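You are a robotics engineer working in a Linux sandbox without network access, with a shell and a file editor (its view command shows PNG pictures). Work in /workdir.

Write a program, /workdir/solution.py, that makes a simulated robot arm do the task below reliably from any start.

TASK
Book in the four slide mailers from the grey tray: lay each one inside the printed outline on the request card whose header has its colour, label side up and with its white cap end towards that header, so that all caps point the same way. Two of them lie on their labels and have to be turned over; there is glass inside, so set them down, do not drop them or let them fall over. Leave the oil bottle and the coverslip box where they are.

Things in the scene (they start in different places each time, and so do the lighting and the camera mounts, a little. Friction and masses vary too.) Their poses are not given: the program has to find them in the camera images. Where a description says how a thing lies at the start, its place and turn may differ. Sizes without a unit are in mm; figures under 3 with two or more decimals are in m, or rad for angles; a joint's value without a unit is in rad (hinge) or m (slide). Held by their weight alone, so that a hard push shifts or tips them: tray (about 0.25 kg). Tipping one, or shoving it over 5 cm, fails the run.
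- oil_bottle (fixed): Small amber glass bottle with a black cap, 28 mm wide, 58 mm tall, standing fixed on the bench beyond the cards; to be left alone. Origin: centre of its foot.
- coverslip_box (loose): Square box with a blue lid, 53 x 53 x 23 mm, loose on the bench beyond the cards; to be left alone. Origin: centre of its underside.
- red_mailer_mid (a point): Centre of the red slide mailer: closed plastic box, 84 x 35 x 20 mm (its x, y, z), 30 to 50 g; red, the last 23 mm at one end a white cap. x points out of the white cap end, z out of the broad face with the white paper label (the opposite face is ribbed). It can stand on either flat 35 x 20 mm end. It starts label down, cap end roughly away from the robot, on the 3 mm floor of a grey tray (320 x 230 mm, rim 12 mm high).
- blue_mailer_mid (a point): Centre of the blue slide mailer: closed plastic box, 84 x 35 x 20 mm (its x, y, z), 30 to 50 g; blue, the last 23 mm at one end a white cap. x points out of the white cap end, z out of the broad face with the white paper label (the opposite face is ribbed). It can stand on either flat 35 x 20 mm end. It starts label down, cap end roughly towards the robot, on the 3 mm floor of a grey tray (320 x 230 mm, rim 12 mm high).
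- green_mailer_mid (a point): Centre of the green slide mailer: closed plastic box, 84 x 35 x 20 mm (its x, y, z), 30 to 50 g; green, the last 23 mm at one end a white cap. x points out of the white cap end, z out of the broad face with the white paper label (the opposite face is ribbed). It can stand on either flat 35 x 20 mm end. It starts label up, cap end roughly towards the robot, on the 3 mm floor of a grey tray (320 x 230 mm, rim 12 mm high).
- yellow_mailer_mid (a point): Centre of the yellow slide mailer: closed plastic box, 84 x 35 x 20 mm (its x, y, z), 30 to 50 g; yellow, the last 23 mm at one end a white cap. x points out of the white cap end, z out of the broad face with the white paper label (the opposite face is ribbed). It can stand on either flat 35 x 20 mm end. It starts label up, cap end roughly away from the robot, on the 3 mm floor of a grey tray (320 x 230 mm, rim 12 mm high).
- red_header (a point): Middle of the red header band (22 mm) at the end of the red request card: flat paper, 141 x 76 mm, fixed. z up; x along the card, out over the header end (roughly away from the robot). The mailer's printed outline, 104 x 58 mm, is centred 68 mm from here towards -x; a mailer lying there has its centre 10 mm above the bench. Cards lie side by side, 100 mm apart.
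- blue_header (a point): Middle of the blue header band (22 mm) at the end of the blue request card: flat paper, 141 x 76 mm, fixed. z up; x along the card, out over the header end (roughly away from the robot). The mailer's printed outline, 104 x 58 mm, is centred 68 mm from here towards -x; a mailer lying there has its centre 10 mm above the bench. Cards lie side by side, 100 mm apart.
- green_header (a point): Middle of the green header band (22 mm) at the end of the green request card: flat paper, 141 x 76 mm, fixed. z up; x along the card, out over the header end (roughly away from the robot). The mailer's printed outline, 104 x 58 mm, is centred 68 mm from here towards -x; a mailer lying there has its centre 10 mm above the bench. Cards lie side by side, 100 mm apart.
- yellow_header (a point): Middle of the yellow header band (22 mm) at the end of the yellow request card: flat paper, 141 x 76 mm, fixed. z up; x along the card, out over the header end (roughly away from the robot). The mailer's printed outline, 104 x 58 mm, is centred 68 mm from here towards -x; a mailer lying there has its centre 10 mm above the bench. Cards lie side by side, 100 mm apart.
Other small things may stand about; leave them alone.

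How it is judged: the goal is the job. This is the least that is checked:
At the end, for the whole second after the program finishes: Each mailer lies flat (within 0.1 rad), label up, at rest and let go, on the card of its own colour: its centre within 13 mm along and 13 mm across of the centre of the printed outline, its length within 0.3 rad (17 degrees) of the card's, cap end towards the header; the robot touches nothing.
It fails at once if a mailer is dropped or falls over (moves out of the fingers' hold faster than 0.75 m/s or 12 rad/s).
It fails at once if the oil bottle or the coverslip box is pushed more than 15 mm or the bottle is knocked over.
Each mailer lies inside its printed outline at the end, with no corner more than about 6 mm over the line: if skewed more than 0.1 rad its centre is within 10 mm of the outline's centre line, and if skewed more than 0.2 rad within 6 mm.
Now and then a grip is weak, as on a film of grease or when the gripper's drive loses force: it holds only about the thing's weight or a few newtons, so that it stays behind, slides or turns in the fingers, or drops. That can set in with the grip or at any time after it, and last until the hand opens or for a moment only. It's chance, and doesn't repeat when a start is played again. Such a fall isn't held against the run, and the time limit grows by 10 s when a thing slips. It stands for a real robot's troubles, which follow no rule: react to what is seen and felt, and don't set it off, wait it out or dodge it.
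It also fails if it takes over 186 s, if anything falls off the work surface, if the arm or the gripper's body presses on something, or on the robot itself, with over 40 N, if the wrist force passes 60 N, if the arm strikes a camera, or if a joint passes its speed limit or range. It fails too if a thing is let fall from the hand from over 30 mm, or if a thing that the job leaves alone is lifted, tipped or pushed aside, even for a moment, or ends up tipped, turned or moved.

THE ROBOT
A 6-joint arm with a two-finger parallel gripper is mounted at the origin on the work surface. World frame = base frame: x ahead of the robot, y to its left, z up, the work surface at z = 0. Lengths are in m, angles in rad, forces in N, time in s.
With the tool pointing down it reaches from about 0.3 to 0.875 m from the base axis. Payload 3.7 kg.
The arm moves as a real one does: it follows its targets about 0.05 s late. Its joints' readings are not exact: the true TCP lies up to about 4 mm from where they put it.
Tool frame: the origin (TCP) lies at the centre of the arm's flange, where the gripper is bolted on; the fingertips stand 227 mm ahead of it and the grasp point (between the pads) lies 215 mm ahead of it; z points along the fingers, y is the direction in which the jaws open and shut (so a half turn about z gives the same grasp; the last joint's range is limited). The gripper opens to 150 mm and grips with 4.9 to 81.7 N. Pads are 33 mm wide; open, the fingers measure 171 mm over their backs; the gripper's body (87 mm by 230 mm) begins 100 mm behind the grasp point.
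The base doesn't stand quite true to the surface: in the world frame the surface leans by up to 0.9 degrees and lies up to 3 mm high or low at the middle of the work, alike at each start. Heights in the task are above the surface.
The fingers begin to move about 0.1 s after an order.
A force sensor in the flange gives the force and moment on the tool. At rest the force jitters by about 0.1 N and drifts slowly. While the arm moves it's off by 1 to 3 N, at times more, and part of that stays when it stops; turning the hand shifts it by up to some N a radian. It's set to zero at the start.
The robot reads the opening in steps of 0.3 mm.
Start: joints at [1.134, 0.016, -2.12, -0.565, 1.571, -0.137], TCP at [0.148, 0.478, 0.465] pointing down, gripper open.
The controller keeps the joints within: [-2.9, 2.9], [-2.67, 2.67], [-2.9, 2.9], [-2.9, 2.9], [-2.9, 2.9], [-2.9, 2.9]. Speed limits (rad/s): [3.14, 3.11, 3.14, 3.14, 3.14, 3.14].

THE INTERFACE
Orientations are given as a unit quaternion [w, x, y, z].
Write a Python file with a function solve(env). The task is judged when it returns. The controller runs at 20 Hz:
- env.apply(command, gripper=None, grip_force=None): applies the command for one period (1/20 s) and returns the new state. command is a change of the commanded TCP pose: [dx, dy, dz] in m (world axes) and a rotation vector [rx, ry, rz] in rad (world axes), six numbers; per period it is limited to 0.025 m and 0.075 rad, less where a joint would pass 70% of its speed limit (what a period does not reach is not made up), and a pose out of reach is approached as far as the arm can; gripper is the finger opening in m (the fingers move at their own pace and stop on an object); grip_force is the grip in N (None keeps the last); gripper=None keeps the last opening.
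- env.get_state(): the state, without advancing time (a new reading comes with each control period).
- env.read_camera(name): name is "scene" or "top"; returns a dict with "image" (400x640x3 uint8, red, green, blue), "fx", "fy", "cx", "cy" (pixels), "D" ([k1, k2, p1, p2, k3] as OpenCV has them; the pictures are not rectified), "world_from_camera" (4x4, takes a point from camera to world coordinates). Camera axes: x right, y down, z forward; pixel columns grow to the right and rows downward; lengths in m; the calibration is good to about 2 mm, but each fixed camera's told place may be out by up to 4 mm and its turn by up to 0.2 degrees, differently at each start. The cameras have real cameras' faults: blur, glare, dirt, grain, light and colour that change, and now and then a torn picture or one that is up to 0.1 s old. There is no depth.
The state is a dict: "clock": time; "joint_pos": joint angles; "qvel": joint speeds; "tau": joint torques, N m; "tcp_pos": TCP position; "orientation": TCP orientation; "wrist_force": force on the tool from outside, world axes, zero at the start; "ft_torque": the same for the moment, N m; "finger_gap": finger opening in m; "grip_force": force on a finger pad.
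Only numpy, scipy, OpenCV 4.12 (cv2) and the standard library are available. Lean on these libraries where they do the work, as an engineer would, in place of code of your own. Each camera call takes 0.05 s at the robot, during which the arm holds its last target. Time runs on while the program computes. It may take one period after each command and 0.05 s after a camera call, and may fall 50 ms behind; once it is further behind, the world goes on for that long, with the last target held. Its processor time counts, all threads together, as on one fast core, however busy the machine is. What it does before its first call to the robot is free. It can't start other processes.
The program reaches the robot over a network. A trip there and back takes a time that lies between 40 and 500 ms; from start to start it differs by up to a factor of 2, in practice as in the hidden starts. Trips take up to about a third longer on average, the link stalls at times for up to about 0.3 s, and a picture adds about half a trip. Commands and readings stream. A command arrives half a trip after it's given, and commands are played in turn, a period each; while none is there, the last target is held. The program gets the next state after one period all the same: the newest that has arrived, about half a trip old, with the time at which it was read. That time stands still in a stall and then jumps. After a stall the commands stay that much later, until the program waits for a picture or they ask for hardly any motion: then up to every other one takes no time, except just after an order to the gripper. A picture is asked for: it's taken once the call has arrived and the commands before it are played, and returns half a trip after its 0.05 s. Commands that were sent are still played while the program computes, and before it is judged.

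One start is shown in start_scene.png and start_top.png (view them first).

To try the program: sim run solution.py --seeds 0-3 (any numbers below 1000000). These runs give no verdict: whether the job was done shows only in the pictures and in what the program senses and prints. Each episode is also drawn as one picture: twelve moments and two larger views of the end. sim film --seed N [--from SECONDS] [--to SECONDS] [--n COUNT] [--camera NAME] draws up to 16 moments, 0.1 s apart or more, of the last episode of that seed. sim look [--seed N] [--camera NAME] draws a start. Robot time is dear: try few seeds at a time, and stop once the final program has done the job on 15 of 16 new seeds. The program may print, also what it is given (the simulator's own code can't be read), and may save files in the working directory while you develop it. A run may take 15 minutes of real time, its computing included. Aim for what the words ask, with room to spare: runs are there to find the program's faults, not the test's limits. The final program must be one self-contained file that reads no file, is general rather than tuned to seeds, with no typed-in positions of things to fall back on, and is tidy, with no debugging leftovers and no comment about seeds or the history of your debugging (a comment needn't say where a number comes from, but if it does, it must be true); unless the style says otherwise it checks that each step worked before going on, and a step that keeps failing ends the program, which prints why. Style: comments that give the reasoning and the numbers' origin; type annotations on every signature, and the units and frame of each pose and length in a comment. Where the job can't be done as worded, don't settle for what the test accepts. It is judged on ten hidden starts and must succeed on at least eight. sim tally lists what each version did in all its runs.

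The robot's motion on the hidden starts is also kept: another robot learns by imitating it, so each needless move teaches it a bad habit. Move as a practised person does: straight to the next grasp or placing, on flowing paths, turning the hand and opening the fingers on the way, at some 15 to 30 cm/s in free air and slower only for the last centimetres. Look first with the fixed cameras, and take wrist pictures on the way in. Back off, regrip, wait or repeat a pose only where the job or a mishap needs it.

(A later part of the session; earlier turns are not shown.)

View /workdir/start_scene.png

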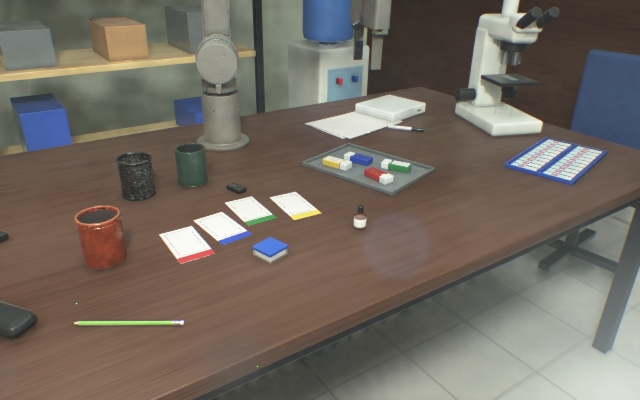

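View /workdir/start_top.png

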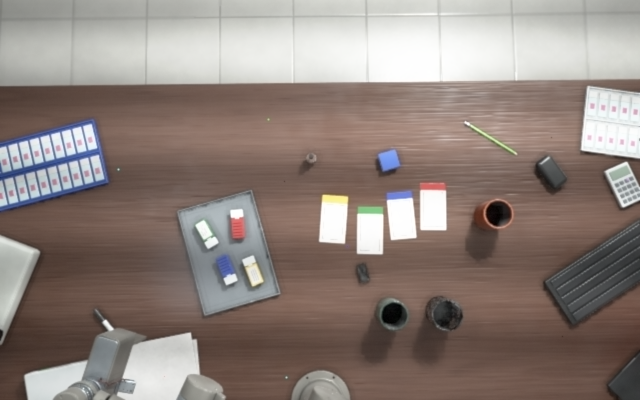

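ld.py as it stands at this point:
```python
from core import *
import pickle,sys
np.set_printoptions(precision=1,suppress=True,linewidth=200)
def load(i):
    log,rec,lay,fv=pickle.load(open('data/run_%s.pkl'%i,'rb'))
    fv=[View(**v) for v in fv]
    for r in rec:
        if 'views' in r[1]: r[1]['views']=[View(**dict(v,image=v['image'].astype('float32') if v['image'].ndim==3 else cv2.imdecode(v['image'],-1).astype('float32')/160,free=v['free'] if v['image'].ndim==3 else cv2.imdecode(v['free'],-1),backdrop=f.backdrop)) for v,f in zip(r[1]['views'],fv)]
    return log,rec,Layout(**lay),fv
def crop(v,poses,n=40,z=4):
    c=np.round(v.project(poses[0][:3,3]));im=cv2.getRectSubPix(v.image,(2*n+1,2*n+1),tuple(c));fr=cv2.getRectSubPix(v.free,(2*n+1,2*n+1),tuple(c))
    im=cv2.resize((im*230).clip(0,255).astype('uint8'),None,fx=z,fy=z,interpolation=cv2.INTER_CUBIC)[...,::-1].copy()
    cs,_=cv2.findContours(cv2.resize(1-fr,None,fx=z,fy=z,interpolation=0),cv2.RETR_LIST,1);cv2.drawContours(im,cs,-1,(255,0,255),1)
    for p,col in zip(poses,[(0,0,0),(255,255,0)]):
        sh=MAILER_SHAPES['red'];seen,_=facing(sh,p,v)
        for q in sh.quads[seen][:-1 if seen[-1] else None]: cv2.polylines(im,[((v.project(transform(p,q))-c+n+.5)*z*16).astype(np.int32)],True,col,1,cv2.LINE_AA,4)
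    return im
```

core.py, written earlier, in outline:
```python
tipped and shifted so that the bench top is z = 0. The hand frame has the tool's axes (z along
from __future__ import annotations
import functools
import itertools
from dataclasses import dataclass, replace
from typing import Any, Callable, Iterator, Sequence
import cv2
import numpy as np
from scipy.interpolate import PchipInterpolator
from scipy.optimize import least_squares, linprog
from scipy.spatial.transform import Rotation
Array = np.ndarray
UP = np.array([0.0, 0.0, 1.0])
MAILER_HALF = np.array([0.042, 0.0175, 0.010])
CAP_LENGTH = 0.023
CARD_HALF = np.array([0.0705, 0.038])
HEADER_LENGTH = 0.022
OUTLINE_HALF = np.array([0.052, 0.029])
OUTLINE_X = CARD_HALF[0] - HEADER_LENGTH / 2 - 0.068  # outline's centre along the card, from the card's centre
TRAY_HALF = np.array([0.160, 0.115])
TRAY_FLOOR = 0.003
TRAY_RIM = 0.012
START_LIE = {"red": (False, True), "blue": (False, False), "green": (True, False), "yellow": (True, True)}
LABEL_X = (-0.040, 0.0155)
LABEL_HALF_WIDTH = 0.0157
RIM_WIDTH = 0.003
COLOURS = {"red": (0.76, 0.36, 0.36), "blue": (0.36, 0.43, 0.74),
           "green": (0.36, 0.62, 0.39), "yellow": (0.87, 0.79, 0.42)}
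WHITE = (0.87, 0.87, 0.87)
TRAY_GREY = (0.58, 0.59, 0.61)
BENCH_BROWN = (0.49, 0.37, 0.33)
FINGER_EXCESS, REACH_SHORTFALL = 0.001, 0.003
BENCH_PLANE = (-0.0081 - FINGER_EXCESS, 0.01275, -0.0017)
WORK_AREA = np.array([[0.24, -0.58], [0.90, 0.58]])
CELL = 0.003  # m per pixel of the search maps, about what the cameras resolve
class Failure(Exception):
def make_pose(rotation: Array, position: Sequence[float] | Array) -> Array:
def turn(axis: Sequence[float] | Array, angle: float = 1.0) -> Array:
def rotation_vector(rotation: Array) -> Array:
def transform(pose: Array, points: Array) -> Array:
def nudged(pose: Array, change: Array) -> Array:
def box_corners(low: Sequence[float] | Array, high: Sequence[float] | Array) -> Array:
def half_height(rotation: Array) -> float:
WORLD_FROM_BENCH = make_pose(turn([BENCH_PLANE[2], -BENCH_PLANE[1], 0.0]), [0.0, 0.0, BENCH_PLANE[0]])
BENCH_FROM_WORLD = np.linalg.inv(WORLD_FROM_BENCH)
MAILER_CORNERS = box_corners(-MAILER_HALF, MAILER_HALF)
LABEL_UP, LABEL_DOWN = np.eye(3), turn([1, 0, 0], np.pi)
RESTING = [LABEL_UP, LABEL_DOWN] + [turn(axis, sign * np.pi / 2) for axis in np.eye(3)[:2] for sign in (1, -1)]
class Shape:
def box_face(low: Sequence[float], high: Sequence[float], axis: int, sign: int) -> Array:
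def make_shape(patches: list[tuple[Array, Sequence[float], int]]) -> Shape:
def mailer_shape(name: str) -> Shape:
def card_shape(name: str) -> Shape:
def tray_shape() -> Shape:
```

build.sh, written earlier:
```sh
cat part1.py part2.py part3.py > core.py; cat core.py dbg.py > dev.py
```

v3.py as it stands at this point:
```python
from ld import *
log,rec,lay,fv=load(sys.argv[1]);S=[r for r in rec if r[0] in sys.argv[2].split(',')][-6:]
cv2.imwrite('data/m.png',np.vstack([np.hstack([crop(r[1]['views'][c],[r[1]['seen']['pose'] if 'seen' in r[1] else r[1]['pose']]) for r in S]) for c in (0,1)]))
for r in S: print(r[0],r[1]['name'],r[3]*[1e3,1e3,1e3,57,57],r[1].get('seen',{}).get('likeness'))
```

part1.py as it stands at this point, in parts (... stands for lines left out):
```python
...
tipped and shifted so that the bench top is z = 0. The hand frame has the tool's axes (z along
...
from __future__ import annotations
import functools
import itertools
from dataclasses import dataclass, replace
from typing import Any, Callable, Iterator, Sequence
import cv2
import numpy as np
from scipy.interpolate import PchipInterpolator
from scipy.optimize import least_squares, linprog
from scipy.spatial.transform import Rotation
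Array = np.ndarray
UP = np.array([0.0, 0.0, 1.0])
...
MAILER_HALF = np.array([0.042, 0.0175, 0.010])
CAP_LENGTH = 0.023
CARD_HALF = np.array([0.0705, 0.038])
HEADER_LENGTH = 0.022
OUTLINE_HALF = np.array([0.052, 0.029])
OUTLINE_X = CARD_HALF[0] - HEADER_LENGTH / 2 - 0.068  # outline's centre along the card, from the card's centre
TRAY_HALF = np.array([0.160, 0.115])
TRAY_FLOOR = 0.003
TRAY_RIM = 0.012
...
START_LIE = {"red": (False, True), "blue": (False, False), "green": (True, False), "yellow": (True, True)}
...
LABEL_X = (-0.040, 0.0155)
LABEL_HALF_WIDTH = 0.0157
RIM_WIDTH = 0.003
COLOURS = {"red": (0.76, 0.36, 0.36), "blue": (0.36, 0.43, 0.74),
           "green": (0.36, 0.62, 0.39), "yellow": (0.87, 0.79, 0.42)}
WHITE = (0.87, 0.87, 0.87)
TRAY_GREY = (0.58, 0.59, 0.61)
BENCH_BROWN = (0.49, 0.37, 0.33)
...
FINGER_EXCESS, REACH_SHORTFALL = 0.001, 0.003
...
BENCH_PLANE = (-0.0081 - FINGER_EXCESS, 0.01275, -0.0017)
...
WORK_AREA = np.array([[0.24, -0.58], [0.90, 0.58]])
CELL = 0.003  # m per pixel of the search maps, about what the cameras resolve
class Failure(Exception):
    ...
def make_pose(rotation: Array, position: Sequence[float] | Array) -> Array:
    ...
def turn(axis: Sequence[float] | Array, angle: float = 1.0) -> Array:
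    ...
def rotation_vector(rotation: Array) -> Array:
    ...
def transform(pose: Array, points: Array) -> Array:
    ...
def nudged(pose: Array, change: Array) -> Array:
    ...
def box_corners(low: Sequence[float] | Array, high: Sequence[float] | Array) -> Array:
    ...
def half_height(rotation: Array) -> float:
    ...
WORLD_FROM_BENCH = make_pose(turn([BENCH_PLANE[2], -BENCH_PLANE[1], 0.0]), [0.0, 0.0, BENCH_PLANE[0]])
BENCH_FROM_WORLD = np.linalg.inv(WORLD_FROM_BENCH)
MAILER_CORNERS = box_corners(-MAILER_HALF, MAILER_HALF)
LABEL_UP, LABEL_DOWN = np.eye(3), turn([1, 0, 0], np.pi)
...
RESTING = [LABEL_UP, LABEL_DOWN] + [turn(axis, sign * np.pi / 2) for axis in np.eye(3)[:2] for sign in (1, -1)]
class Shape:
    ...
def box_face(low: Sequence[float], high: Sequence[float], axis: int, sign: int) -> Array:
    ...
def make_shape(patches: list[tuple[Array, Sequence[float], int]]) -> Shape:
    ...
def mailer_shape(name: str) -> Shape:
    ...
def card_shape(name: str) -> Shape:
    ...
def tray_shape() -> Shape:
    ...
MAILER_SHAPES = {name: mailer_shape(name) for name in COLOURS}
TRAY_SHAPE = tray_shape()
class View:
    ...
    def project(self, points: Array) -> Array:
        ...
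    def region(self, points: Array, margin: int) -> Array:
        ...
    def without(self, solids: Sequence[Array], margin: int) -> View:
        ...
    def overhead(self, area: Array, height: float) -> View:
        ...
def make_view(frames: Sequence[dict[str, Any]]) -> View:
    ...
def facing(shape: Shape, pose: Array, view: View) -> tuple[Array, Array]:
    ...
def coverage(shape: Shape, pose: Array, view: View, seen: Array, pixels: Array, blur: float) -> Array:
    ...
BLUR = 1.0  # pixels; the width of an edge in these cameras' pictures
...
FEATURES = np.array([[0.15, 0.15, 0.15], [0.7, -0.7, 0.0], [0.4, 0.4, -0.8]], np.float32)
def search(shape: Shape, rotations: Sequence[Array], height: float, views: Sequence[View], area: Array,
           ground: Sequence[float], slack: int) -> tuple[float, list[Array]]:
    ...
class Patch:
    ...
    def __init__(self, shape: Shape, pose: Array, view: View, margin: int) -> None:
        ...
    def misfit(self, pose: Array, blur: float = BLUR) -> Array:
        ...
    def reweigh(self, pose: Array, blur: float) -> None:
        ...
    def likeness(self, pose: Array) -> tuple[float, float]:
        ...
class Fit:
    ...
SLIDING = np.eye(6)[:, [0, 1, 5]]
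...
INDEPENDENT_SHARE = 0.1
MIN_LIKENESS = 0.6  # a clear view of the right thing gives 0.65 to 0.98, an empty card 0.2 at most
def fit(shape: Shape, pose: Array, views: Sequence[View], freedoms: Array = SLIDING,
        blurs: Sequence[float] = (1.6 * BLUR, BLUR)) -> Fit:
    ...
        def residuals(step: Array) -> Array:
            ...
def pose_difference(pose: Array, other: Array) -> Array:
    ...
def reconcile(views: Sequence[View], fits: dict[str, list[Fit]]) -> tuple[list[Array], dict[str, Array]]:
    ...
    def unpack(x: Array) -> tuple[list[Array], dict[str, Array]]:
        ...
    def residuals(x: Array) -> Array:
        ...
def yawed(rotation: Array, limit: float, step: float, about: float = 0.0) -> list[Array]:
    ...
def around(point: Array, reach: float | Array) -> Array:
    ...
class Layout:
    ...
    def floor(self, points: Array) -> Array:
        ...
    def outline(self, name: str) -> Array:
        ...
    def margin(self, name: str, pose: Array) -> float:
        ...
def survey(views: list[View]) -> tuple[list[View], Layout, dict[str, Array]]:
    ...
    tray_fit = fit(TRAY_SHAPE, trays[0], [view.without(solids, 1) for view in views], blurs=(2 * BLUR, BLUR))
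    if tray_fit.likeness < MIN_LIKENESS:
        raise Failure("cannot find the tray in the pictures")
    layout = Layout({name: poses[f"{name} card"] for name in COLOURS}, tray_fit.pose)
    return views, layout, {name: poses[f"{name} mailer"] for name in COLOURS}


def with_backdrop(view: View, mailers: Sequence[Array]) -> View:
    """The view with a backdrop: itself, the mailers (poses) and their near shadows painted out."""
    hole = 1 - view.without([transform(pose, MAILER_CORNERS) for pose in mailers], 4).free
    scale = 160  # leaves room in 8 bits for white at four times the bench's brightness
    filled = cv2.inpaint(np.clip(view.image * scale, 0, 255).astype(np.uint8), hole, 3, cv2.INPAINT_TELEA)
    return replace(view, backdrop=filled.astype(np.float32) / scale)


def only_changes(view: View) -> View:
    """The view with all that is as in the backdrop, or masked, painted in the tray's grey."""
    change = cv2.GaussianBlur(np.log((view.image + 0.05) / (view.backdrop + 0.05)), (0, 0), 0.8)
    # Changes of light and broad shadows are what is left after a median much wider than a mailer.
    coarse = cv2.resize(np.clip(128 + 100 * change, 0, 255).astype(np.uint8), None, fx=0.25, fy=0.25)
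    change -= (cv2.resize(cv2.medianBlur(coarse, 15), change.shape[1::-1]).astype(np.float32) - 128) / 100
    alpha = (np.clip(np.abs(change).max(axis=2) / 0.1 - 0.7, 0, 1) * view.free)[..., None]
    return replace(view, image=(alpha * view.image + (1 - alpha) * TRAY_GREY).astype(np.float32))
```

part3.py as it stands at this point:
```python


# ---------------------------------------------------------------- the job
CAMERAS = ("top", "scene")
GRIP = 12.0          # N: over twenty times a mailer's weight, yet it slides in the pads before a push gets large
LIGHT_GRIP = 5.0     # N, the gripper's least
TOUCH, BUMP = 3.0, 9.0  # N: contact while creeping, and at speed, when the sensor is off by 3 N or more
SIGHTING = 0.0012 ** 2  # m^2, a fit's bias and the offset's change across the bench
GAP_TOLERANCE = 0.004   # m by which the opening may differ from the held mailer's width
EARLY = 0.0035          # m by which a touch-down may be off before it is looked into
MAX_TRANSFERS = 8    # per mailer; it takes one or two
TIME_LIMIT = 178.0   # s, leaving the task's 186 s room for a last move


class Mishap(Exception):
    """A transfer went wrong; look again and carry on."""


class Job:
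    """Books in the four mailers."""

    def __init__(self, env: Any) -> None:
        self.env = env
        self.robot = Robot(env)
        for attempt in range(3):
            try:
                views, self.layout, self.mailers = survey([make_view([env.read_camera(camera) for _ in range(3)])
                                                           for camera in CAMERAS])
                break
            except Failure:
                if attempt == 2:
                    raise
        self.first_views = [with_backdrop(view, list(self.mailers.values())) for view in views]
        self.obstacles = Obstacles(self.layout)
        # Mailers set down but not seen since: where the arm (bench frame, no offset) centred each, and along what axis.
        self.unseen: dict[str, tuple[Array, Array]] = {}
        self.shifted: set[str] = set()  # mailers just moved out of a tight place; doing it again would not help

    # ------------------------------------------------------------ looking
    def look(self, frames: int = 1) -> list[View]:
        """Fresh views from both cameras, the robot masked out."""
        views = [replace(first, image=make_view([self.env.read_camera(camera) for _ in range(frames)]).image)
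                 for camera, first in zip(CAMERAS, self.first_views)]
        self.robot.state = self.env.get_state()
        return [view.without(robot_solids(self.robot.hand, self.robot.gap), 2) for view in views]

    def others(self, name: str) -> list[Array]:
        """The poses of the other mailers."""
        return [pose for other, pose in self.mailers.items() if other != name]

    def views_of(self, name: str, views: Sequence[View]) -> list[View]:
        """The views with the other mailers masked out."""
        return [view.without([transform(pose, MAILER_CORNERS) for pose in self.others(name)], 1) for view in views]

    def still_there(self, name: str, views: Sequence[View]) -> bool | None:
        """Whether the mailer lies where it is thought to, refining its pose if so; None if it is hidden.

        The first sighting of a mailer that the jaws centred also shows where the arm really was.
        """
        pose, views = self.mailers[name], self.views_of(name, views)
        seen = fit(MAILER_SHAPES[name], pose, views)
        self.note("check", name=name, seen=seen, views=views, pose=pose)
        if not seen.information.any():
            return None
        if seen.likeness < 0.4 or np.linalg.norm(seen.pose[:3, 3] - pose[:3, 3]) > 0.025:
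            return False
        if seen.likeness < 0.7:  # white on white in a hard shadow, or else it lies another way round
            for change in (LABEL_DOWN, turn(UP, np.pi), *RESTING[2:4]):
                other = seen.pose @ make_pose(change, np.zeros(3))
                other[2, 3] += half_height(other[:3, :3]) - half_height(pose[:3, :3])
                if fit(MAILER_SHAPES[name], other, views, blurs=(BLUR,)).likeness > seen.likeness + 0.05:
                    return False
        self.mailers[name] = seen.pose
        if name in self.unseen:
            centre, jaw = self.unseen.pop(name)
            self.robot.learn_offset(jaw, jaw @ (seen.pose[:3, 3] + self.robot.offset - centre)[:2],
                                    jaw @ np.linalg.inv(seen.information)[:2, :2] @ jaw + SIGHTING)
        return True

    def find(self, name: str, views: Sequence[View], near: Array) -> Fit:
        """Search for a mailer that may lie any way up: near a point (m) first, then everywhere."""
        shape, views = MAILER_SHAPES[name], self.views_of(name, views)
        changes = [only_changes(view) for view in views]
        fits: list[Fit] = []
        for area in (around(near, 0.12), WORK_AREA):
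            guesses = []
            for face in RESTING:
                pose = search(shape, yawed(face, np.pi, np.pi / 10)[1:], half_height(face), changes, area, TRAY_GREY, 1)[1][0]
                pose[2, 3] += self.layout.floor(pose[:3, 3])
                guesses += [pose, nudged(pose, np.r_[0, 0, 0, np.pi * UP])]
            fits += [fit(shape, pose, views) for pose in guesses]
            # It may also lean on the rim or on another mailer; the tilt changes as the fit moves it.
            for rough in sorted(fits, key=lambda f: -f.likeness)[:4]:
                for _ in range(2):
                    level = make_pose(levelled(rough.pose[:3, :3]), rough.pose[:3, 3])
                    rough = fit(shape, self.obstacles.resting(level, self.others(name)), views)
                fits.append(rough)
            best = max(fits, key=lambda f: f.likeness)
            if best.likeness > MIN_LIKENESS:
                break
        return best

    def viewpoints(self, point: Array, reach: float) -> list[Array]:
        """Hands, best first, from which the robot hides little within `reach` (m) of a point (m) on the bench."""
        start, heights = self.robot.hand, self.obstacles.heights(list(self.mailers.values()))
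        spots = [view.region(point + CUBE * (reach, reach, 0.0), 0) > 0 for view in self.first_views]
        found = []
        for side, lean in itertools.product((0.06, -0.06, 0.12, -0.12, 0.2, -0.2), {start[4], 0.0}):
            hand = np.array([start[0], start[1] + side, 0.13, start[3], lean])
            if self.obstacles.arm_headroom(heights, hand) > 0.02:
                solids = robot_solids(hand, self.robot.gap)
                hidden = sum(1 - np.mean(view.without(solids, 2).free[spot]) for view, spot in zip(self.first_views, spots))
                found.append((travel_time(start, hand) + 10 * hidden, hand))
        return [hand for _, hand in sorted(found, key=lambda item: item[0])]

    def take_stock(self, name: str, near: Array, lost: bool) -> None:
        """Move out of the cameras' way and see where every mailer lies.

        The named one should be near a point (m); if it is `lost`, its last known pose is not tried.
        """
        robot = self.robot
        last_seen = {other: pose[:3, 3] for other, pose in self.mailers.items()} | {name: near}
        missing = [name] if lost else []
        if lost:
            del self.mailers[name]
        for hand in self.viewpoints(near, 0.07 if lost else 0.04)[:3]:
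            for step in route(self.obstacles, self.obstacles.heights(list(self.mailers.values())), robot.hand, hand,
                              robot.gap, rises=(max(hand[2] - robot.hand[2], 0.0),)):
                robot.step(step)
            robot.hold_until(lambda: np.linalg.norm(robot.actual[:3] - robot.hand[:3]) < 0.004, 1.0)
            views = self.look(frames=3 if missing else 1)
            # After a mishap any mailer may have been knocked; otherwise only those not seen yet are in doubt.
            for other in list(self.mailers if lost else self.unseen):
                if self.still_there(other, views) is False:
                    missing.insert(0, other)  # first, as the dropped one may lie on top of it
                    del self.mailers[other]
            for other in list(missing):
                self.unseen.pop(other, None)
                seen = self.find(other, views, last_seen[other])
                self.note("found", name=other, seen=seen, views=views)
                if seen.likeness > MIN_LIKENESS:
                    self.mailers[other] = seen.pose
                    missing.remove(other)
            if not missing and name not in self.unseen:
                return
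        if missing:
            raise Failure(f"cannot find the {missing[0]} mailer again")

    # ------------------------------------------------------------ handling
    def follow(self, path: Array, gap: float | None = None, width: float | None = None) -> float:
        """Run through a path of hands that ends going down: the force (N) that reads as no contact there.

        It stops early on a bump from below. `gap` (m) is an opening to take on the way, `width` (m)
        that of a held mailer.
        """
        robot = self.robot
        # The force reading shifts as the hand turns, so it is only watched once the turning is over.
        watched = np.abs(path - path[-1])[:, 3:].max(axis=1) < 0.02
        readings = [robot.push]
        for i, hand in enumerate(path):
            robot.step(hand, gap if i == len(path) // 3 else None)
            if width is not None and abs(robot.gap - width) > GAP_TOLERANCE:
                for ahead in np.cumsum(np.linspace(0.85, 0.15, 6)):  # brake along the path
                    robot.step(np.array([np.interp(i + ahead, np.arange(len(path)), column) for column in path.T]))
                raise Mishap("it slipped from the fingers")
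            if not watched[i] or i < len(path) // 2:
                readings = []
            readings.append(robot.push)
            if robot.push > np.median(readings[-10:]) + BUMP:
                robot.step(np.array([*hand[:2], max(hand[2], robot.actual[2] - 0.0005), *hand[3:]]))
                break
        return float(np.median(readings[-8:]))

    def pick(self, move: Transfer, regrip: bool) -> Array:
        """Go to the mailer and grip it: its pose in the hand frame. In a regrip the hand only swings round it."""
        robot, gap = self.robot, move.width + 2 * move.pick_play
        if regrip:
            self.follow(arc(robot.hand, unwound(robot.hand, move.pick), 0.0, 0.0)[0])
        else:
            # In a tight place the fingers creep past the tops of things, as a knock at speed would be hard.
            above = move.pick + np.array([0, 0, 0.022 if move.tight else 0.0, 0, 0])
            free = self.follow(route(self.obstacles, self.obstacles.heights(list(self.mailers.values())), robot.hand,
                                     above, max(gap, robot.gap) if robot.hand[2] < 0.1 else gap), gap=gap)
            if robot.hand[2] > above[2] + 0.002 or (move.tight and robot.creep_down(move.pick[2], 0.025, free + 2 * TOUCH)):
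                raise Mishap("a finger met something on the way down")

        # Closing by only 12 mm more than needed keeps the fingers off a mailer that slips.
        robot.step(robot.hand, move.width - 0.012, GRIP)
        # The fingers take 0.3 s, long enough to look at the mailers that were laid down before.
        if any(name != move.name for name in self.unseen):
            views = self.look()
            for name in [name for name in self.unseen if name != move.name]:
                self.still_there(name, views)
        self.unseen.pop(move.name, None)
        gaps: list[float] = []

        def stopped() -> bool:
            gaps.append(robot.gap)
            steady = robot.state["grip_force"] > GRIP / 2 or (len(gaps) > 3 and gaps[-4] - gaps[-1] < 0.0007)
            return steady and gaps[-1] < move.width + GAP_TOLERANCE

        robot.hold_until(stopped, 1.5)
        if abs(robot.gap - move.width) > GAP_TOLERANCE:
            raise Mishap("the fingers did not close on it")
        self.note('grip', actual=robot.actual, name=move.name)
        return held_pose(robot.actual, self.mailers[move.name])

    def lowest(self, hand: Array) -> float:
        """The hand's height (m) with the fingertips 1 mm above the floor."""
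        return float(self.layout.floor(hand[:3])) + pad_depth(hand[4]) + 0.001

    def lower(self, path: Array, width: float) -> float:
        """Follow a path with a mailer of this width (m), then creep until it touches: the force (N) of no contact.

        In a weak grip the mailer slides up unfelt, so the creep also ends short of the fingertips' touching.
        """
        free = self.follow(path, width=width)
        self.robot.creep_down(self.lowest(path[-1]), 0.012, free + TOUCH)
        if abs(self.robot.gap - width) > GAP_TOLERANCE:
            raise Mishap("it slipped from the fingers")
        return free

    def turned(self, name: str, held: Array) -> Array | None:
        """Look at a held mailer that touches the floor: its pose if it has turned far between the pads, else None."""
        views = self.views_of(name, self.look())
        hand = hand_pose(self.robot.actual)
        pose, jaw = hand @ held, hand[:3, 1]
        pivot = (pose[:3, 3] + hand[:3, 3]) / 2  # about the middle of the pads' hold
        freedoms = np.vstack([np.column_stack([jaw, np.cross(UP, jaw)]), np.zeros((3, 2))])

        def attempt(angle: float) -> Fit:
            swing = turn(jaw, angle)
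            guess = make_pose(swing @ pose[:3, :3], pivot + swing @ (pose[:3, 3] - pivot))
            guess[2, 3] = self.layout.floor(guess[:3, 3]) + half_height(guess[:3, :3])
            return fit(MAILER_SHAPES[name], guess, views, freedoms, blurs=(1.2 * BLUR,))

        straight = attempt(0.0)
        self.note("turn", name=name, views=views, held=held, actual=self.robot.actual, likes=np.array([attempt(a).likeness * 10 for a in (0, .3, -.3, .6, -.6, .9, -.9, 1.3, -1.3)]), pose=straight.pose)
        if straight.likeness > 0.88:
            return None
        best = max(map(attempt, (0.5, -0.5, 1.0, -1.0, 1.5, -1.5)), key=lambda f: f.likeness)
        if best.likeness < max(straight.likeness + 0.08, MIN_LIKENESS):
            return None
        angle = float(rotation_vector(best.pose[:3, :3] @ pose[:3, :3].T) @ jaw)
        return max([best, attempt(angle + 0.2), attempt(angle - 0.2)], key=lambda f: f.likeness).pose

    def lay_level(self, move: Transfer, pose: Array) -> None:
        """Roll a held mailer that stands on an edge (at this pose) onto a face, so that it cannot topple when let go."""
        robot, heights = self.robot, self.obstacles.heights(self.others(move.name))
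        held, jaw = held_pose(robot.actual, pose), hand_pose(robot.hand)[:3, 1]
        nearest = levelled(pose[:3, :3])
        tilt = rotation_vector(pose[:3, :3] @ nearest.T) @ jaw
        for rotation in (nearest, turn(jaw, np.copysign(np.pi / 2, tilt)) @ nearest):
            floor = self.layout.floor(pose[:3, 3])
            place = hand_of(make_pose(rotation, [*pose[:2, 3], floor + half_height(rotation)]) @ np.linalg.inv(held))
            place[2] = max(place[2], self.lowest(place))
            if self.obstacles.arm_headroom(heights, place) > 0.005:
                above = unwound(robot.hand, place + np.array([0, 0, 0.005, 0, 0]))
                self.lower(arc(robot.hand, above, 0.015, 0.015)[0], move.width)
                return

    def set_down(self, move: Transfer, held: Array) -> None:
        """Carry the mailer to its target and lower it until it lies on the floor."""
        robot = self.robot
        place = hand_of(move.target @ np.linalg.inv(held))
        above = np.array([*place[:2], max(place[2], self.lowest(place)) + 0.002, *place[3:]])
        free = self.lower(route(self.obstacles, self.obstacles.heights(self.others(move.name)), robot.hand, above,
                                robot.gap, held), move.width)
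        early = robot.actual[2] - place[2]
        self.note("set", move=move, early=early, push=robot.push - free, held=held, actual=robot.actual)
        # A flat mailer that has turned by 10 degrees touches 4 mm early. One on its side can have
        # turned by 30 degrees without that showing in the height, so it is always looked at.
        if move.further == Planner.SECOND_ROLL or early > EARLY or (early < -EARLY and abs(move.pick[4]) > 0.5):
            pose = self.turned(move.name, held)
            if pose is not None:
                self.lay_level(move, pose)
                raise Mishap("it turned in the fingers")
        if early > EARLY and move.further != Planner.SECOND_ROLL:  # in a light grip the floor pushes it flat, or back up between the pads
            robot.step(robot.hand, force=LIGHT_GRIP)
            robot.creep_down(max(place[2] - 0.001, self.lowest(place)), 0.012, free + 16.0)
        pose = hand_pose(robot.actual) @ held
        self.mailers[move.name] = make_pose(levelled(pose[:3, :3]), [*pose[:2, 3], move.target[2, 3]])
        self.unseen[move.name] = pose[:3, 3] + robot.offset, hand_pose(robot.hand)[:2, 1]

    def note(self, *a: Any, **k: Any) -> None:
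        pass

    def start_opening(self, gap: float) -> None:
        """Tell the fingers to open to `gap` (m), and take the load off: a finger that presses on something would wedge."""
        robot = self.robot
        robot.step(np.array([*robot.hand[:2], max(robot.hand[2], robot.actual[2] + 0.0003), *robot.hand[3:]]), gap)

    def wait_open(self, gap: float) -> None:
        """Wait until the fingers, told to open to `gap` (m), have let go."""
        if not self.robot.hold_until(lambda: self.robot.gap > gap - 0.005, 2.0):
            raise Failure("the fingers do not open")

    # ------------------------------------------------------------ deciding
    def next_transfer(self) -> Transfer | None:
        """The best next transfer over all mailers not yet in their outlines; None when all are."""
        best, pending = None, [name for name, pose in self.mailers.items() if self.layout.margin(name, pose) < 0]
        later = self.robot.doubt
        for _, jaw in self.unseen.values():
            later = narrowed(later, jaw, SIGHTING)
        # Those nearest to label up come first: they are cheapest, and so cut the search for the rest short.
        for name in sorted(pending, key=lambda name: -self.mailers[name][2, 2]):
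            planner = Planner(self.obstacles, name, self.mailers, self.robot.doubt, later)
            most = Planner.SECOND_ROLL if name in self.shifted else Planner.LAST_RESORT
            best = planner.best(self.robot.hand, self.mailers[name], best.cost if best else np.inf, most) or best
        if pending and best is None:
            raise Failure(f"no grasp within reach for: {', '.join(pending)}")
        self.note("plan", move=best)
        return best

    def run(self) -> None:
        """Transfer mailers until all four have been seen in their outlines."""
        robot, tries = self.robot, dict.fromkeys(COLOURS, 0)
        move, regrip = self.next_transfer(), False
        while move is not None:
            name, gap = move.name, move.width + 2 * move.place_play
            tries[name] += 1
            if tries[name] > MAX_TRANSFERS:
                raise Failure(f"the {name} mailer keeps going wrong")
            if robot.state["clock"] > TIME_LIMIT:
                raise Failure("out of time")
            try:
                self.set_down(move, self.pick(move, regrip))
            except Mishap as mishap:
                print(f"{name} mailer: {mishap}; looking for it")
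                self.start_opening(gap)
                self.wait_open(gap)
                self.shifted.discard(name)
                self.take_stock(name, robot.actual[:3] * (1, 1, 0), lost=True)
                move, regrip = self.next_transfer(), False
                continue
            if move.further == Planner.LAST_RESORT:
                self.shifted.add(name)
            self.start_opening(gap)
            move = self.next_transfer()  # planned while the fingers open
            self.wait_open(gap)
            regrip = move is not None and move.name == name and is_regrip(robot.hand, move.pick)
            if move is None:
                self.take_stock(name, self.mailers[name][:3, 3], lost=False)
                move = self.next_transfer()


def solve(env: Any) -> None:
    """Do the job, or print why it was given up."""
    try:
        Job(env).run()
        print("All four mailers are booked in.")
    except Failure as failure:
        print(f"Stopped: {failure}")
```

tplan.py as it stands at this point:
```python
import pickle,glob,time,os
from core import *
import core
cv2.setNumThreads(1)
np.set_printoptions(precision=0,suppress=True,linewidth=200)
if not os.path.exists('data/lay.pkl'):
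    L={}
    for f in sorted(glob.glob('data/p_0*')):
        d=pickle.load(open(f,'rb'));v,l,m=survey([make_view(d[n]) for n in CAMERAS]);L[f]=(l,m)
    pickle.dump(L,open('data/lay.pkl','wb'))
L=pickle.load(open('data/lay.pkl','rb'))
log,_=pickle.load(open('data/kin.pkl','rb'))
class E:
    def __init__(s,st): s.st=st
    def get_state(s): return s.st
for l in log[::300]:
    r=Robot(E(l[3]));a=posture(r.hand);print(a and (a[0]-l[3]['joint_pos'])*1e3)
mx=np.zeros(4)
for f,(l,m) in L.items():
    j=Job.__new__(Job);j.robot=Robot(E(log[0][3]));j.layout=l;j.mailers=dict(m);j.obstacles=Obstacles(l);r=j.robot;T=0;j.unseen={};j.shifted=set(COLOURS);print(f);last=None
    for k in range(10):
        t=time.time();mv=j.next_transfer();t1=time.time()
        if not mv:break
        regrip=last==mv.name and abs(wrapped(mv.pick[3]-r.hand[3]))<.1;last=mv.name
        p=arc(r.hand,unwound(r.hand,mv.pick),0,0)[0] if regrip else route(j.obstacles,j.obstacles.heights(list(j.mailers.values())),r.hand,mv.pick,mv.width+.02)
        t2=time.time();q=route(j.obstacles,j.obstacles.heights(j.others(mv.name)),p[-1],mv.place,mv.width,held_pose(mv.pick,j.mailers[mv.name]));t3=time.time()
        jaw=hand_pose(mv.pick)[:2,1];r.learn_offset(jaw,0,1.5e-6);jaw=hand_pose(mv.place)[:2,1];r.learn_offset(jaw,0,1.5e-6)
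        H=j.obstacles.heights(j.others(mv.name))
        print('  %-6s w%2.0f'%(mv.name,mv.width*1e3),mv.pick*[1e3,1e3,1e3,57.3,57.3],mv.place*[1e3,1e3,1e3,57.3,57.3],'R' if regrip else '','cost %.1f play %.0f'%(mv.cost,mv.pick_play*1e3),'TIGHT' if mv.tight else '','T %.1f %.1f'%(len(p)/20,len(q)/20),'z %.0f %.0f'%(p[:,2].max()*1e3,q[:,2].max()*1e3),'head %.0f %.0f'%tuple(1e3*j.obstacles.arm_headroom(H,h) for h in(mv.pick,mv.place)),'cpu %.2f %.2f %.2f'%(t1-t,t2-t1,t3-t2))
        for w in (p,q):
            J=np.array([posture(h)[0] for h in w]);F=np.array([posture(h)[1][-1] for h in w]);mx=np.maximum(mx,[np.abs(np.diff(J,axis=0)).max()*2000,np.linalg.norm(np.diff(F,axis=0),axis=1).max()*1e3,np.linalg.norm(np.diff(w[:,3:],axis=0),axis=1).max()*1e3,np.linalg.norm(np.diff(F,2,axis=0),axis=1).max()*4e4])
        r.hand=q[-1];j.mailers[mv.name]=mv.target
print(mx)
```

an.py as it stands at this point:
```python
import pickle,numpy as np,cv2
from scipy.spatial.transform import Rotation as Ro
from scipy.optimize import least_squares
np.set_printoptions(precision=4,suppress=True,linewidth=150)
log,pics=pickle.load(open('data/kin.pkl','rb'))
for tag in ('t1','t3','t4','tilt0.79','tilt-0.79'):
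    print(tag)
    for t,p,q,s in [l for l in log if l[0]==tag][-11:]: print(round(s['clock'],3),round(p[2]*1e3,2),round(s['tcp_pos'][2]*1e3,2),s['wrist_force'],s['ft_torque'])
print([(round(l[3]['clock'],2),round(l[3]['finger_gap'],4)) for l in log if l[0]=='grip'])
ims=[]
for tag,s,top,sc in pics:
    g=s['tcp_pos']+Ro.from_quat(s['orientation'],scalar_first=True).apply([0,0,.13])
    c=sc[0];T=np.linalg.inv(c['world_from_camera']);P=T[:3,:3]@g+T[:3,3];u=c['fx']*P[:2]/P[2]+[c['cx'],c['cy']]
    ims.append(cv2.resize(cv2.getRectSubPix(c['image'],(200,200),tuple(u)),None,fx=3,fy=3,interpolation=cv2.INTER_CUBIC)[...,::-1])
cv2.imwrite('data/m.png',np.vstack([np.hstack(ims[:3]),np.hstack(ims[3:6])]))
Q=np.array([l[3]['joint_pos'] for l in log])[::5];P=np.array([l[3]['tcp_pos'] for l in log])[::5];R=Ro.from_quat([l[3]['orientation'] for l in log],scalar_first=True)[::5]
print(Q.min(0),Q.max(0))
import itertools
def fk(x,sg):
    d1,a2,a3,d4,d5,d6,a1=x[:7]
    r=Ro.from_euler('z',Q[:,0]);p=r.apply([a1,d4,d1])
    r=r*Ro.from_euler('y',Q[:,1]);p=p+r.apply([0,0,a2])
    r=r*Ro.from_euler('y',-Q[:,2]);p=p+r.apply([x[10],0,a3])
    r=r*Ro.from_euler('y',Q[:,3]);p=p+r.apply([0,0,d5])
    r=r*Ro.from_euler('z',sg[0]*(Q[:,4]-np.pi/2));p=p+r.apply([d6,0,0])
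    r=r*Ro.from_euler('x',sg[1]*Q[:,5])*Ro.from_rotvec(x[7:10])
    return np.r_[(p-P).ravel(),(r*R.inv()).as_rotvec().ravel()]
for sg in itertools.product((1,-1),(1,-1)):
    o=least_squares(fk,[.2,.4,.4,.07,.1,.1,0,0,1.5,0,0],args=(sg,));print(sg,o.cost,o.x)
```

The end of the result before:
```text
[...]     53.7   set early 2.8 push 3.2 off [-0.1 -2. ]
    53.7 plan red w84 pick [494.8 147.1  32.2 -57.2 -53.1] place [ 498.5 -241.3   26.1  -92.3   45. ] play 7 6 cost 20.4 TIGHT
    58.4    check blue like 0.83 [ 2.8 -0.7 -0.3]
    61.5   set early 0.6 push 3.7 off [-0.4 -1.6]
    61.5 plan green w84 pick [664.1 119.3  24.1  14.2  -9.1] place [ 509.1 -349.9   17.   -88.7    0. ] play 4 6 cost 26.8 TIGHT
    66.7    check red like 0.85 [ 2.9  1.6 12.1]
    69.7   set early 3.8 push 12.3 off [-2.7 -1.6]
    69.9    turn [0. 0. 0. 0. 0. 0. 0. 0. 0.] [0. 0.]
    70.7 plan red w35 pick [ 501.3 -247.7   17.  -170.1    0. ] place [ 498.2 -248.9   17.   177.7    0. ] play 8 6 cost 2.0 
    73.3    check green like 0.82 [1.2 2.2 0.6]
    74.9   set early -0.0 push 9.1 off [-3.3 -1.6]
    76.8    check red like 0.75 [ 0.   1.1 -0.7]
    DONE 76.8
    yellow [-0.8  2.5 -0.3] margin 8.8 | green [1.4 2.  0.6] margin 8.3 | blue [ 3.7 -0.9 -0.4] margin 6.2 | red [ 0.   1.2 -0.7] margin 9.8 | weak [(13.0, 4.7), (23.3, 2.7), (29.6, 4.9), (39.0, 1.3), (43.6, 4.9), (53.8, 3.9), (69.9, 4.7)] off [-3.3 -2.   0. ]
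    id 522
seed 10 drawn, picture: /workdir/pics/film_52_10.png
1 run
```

```bash
cd /workdir; cat > v4.py <<'E'
from ld import *
log,rec,lay,fv=load(522);r=[r for r in rec if r[0]=='check' and r[1]['name']=='red'][0]
V=r[1]['views'];p=r[1]['seen']['pose'];sh=MAILER_SHAPES['red']
cv2.imwrite('data/m.png',np.vstack([np.hstack([crop(x,[p],30,6) for x in (v,f,replace(f,image=f.backdrop))]) for v,f in zip(V,fv)]))
np.set_printoptions(precision=2)
for q in (p,p@make_pose(LABEL_DOWN,[0,0,0])):
    q=fit(sh,q,V).pose;print([np.array(Patch(sh,q,v,3).likeness(q)) for v in V],[Patch(sh,q,v,3).share for v in V])
E
python3 v4.py
```

View /workdir/data/m.png

```text
[array([ 0., nan]), array([0.53, 3.41])] [0.0, 1.0]
[array([ 0., nan]), array([0.73, 3.41])] [0.0, 1.0]
/workdir/core.py:349: RuntimeWarning: Mean of empty slice.
  a, b = ((new - new.mean(axis=0)) @ FEATURES.T for new in (thing - inside * ground, self.observed - ground))
numpy/_core/_methods.py:136: RuntimeWarning: invalid value encountered in divide
  ret = um.true_divide(
/workdir/core.py:351: RuntimeWarning: Mean of empty slice.
  return float(np.sum(a * b) / (np.linalg.norm(a) * size + 1e-9)), size / (float(self.observed.mean()) + 0.01)
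numpy/_core/_methods.py:144: RuntimeWarning: invalid value encountered in scalar divide
  ret = ret.dtype.type(ret / rcount)
```

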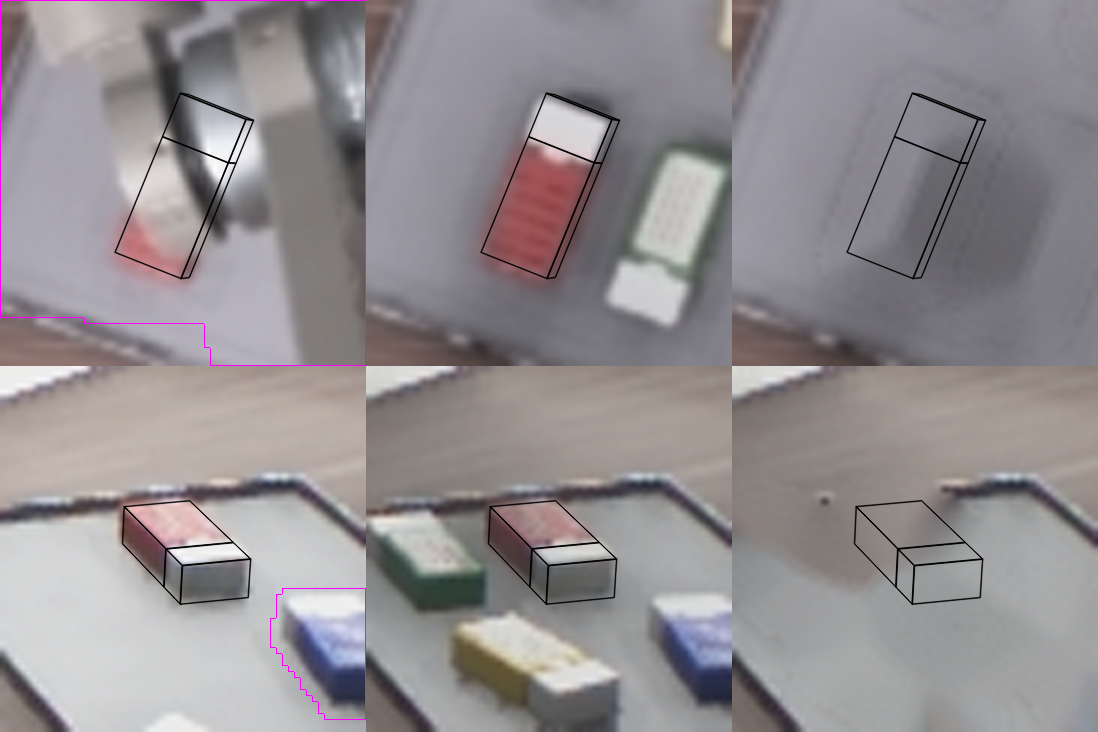

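```bash
cd /workdir; python3 - <<'E'
def rep(a,b):
    global s
    assert a in s,a
    s=s.replace(a,b)
s=open('part1.py').read()
a=s.index('def with_backdrop');b=s.index('def only_changes')
s=s[:a]+'''def with_backdrop(view: View, tray: Array, mailers: Sequence[Array]) -> View:
    """The view with a backdrop: itself, with the mailers and their near shadows painted out (all given as poses)."""
    keep = view.without([transform(pose, MAILER_CORNERS) for pose in mailers], 3).free > 0
    floor = view.region(transform(tray, box_corners((*(0.008 - TRAY_HALF), TRAY_FLOOR), (*(TRAY_HALF - 0.008), TRAY_FLOOR))), 0) > 0
    backdrop = view.image.copy()
    # The tray's floor is filled from the floor only, so that the bench's brown does not bleed into it.
    for zone in (floor, ~floor):
        known = (keep & zone).astype(np.float32)
        total, weight = (cv2.blur(cv2.blur(values, (21, 21)), (21, 21)) for values in (view.image * known[..., None], known))
        backdrop[zone & ~keep] = total[zone & ~keep] / np.maximum(weight[zone & ~keep], 1e-6)[:, None]
    return replace(view, backdrop=backdrop)


'''+s[b:]
open('part1.py','w').write(s)
s=open('part3.py').read()
rep("with_backdrop(view, list(","with_backdrop(view, self.layout.tray, list(")
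rep('''        if seen.likeness < 0.7:  # white on white in a hard shadow, or else it lies another way round''',
'''        # A poor match is white on white in a hard shadow or, if it has just been handled, perhaps the wrong way up.
        if seen.likeness < 0.7 and name in self.unseen:''')
rep('''            self.robot.learn_offset(jaw, jaw @ (seen.pose[:3, 3] + self.robot.offset - centre)[:2],
                                    jaw @ np.linalg.inv(seen.information)[:2, :2] @ jaw + SIGHTING)''',
'''            if abs(pose_difference(seen.pose, pose)[5]) < 0.06:  # turned further, it moved as it was let go
                self.robot.learn_offset(jaw, jaw @ (seen.pose[:3, 3] + self.robot.offset - centre)[:2],
                                        jaw @ np.linalg.inv(seen.information)[:2, :2] @ jaw + SIGHTING)''')
a=s.index('    def viewpoints');b=s.index('    # ------------------------------------------------------------ handling')
s=s[:a]+'''    def stand_aside(self, point: Array, reach: float, again: bool) -> None:
        """Lift the hand to where it hides little within `reach` (m) of a point (m); `again` asks for another such place."""
        robot, heights = self.robot, self.obstacles.heights(list(self.mailers.values()))
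        spots = [view.region(point * (1, 1, 0) + CUBE * (reach, reach, 0.0), 0) > 0 for view in self.first_views]

        def cost(hand: Array) -> float:
            solids = robot_solids(hand, robot.gap)
            hidden = sum(1 - np.mean(view.without(solids, 2).free[spot]) for view, spot in zip(self.first_views, spots))
            return travel_time(robot.hand, hand) + 10 * hidden  # s; a whole view is worth a long move

        x, y, z, yaw, lean = robot.hand
        sides = (0.12, -0.12, 0.2, -0.2, 0.3, -0.3) + (() if again else (0.06, -0.06))
        hands = [np.array([x, y + side, 0.13, yaw, tilt]) for side in sides for tilt in {lean, 0.0}]
        for hand in sorted((hand for hand in hands if self.obstacles.arm_headroom(heights, hand) > 0.02), key=cost):
            try:
                path = route(self.obstacles, heights, robot.hand, hand, robot.gap, rises=(max(hand[2] - z, 0.0),))
            except Failure:
                continue
            for step in path:
                robot.step(step)
            return
        raise Failure("there is no place from which to look")

    def take_stock(self, name: str, lost: bool) -> None:
        """Stand aside and see where the mailers lie: the named one was just let go, or `lost` near the hand."""
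        last_seen = {other: pose[:3, 3] for other, pose in self.mailers.items()}
        missing = []
        if lost:
            last_seen[name] = self.robot.actual[:3]
            missing.append(name)
        for attempt in range(3):
            for other in missing:
                self.mailers.pop(other, None)
            self.stand_aside(last_seen[missing[0] if missing else name], 0.07 if missing else 0.04, attempt > 0)
            views = self.look(frames=3 if missing else 1)
            # After a mishap any mailer may have been knocked; otherwise only those not seen yet are in doubt.
            for other in list(self.mailers if lost else self.unseen):
                if other not in missing and self.still_there(other, views) is False:
                    missing.insert(0, other)  # first, as the dropped one may lie on top of it
                    del self.mailers[other]
            for other in list(missing):
                self.unseen.pop(other, None)
                seen = self.find(other, views, last_seen[other])
                self.note("found", name=other, seen=seen, views=views)
                if seen.likeness > MIN_LIKENESS:
                    self.mailers[other], last_seen[other] = seen.pose, seen.pose[:3, 3]
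                    self.refound.add(other)
                    # Which way up it lies is only sure if both cameras see it.
                    if min(Patch(MAILER_SHAPES[other], seen.pose, view, 2).share for view in views) > 0.6:
                        missing.remove(other)
            if not missing and name not in self.unseen:
                return
        for other in COLOURS:
            if other not in self.mailers:
                raise Failure(f"cannot find the {other} mailer again")

'''+s[b:]
rep('''        self.shifted: set''','''        self.refound: set[str] = set()  # mailers found after a mishap, which may lie less neatly than they seem to
        self.shifted: set''')
a=s.index("            # In a tight place the fingers");b=s.index("            free = self.follow(route(self.obstacles, self.obstacles.heights(list")
s=s[:a]+'''            # Where they might land on something the fingers creep past its top, as a knock at speed would be hard.
            careful = move.tight or move.name in self.refound
            above = move.pick + np.array([0, 0, careful * 2 * half_height(self.mailers[move.name][:3, :3]), 0, 0])
'''+s[b:]
rep("(move.tight and robot.creep_down","(careful and robot.creep_down")
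rep("        self.unseen.pop(move.name, None)\n","        self.unseen.pop(move.name, None)\n        self.refound.discard(move.name)\n")
rep("self.take_stock(name, robot.actual[:3] * (1, 1, 0), lost=True)","self.take_stock(name, lost=True)")
rep("self.take_stock(name, self.mailers[name][:3, 3], lost=False)","self.take_stock(name, lost=False)")
open('part3.py','w').write(s)
E
sh build.sh; cat > trand.py <<'E'
import pickle,time,collections
from core import *
np.set_printoptions(precision=0,suppress=True,linewidth=200)
L=pickle.load(open('data/lay.pkl','rb'));rng=np.random.default_rng(0)
log,_=pickle.load(open('data/kin.pkl','rb'))
class E:
    def __init__(s,st): s.st=st
    def get_state(s): return s.st
C=collections.Counter();mx=0
for f,(l,m) in list(L.items())*4:
    j=Job.__new__(Job);j.robot=r=Robot(E(log[0][3]));j.layout=l;j.obstacles=Obstacles(l);j.unseen={};j.shifted=set();r.doubt=np.eye(2)*1.4e-6
    n=rng.choice(list(COLOURS));j.mailers={o:l.outline(o) for o in COLOURS};u=rng.random();p=m[n][:3,3]*(1-u)+l.outline(n)[:3,3]*u+np.r_[rng.normal(size=2)*.02,0]
    R=turn(UP,rng.uniform(-3.14,3.14))@RESTING[rng.choice(6,p=[.33,.33,.15,.15,.02,.02])];j.mailers[n]=j.obstacles.resting(make_pose(R,p),j.others(n));r.hand=np.array([p[0],p[1]+.12,.13,1.5,0]);last=None;out=[];p0=j.mailers[n]
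    if posture(r.hand) is None: continue
    try:
        for k in range(6):
            t=time.time();mv=j.next_transfer();t=time.time()-t
            if not mv:break
            if mv.further==30:j.shifted.add(mv.name)
            out.append((mv.name,round(mv.cost),round(t,1),mv.further))
            a=arc(r.hand,unwound(r.hand,mv.pick),0,0)[0] if last==mv.name and is_regrip(r.hand,mv.pick) else route(j.obstacles,j.obstacles.heights(list(j.mailers.values())),r.hand,mv.pick,mv.width+.02)
            q=route(j.obstacles,j.obstacles.heights(j.others(mv.name)),a[-1],mv.place,mv.width,held_pose(mv.pick,j.mailers[mv.name]))
            for w in (a,q): mx=max(mx,np.abs(np.diff([posture(h)[0] for h in w],axis=0)).max(initial=0)*20)
            r.hand=q[-1];j.mailers[mv.name]=mv.target;last=mv.name
        C[k]+=1
        if any(o[1]>25 for o in out): print(f[-7:-4],p0[:3,3]*1e3,p0[2,:3]*10,out)
    except Exception as e: C[repr(e)]+=1;print(f,p0[:3,3]*1e3,p0[2,:3]*10,out,e,mv and (r.hand*57,mv.pick*57,mv.place*57))
print(C,mx)
E
export OMP_NUM_THREADS=1 OPENBLAS_NUM_THREADS=1; python3 trand.py
```

```text
data/p_000.pkl [626. 206.  21.] [  0. -10.   0.] [('yellow', 33, 0.0, 30.0)] no grasp within reach for: yellow (array([31., 15.,  1., 23.,  0.]), array([36., 12.,  1., 23.,  0.]), array([31., 15.,  1., 23.,  0.]))
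002 [ 528. -285.   31.] [ -3. -10.  -1.] [('green', 61, 0.0, 30.0), ('green', 54, 0.0, 0.0)]
004 [579. -46.  62.] [10.  0.  0.] [('red', 32, 0.0, 30.0), ('red', 34, 0.0, 0.0)]
006 [492.   7.  18.] [  0. -10.   0.] [('green', 30, 0.0, 0.0)]
008 [ 585. -178.   18.] [  0. -10.   0.] [('yellow', 34, 0.0, 30.0), ('yellow', 8, 0.0, 0.0)]
data/p_011.pkl [406. 185.  27.] [ 1. 10.  0.] [('red', 39, 0.0, 30.0)] no grasp within reach for: red (array([24., 16.,  1., 17.,  0.]), array([23., 11.,  2., 17., -2.]), array([24., 16.,  1., 17.,  0.]))
012 [583. -69.  18.] [  0. -10.   0.] [('yellow', 38, 0.0, 30.0), ('yellow', 4, 0.0, 0.0)]
013 [594. 119.  28.] [-1. -9. -4.] [('red', 53, 0.0, 30.0), ('red', 5, 0.0, 0.0)]
014 [ 577. -101.   22.] [  3.   0. -10.] [('red', 33, 0.3, 30.0), ('red', 12, 0.1, 3.0), ('red', 5, 0.0, 0.0)]
015 [464. -61.  32.] [-2.  9. -2.] [('blue', 61, 0.0, 30.0), ('blue', 5, 0.0, 0.0)]
021 [ 590. -174.   66.] [-8.  5. -2.] [('green', 42, 0.0, 30.0), ('green', 151, 0.0, 0.0)]
001 [ 444. -115.   10.] [  0.   0. -10.] [('blue', 32, 0.1, 30.0), ('blue', 10, 0.3, 3.0), ('blue', 6, 0.0, 0.0)]
003 [646. -86.  18.] [ 0. 10.  0.] [('yellow', 33, 0.0, 30.0), ('yellow', 271, 0.0, 0.0)]
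007 [567.  75.  21.] [  0. -10.   0.] [('yellow', 46, 0.0, 30.0), ('yellow', 95, 0.0, 0.0)]
008 [ 546. -127.   18.] [ 0. 10.  0.] [('green', 38, 0.0, 30.0), ('green', 51, 0.0, 0.0)]
010 [457. 127.  42.] [10.  0.  0.] [('green', 32, 0.0, 30.0), ('green', 92, 0.0, 0.0)]
019 [ 517. -298.   22.] [ -2.  -1. -10.] [('green', 38, 0.3, 3.0), ('green', 4, 0.0, 0.0)]
data/p_022.pkl [ 605. -180.   33.] [-3.  9. -1.] [('yellow', 62, 0.0, 30.0)] no grasp within reach for: yellow (array([32., 11.,  1., 26.,  0.]), array([ 34., -10.,   2.,  26.,   8.]), array([32., 11.,  1., 26., -0.]))
001 [ 575. -242.   72.] [-7. -4. -6.] [('blue', 40, 0.0, 30.0), ('blue', 32, 0.0, 0.0)]
002 [500. -54.  30.] [  3. -10.   0.] [('green', 63, 0.0, 30.0), ('green', 69, 0.0, 0.0)]
005 [618. 241.  25.] [ -1. -10.   0.] [('blue', 47, 0.0, 30.0), ('blue', 196, 0.0, 0.0)]
009 [499. -61.  18.] [ 0. 10.  0.] [('green', 57, 0.0, 30.0), ('green', 6, 0.0, 0.0)]
011 [506. 138.  19.] [ -0. -10.   0.] [('blue', 59, 0.0, 30.0), ('blue', 90, 0.0, 0.0)]
012 [483. -89.  18.] [ 0. 10.  0.] [('red', 42, 0.0, 30.0), ('red', 5, 0.0, 0.0)]
003 [ 534. -164.   30.] [  0.   0. -10.] [('yellow', 37, 0.1, 3.0), ('yellow', 25, 0.0, 0.0)]
005 [559. -80.  28.] [ 4.  0. -9.] [('green', 29, 0.1, 3.0), ('green', 5, 0.0, 0.0)]
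010 [ 506. -267.   31.] [-4.  1. -9.] [('green', 33, 0.2, 3.0), ('green', 7, 0.0, 0.0)]
017 [ 557. -187.   24.] [ 1. -4.  9.] [('green', 28, 0.0, 0.0)]
018 [489. -77.  42.] [-10.   0.   0.] [('green', 35, 0.0, 30.0), ('green', 164, 0.0, 0.0)]
Counter({2: 48, 1: 43, "Failure('no grasp within reach for: yellow')": 2, 3: 2, "Failure('no grasp within reach for: red')": 1}) 2.130668594480447
```

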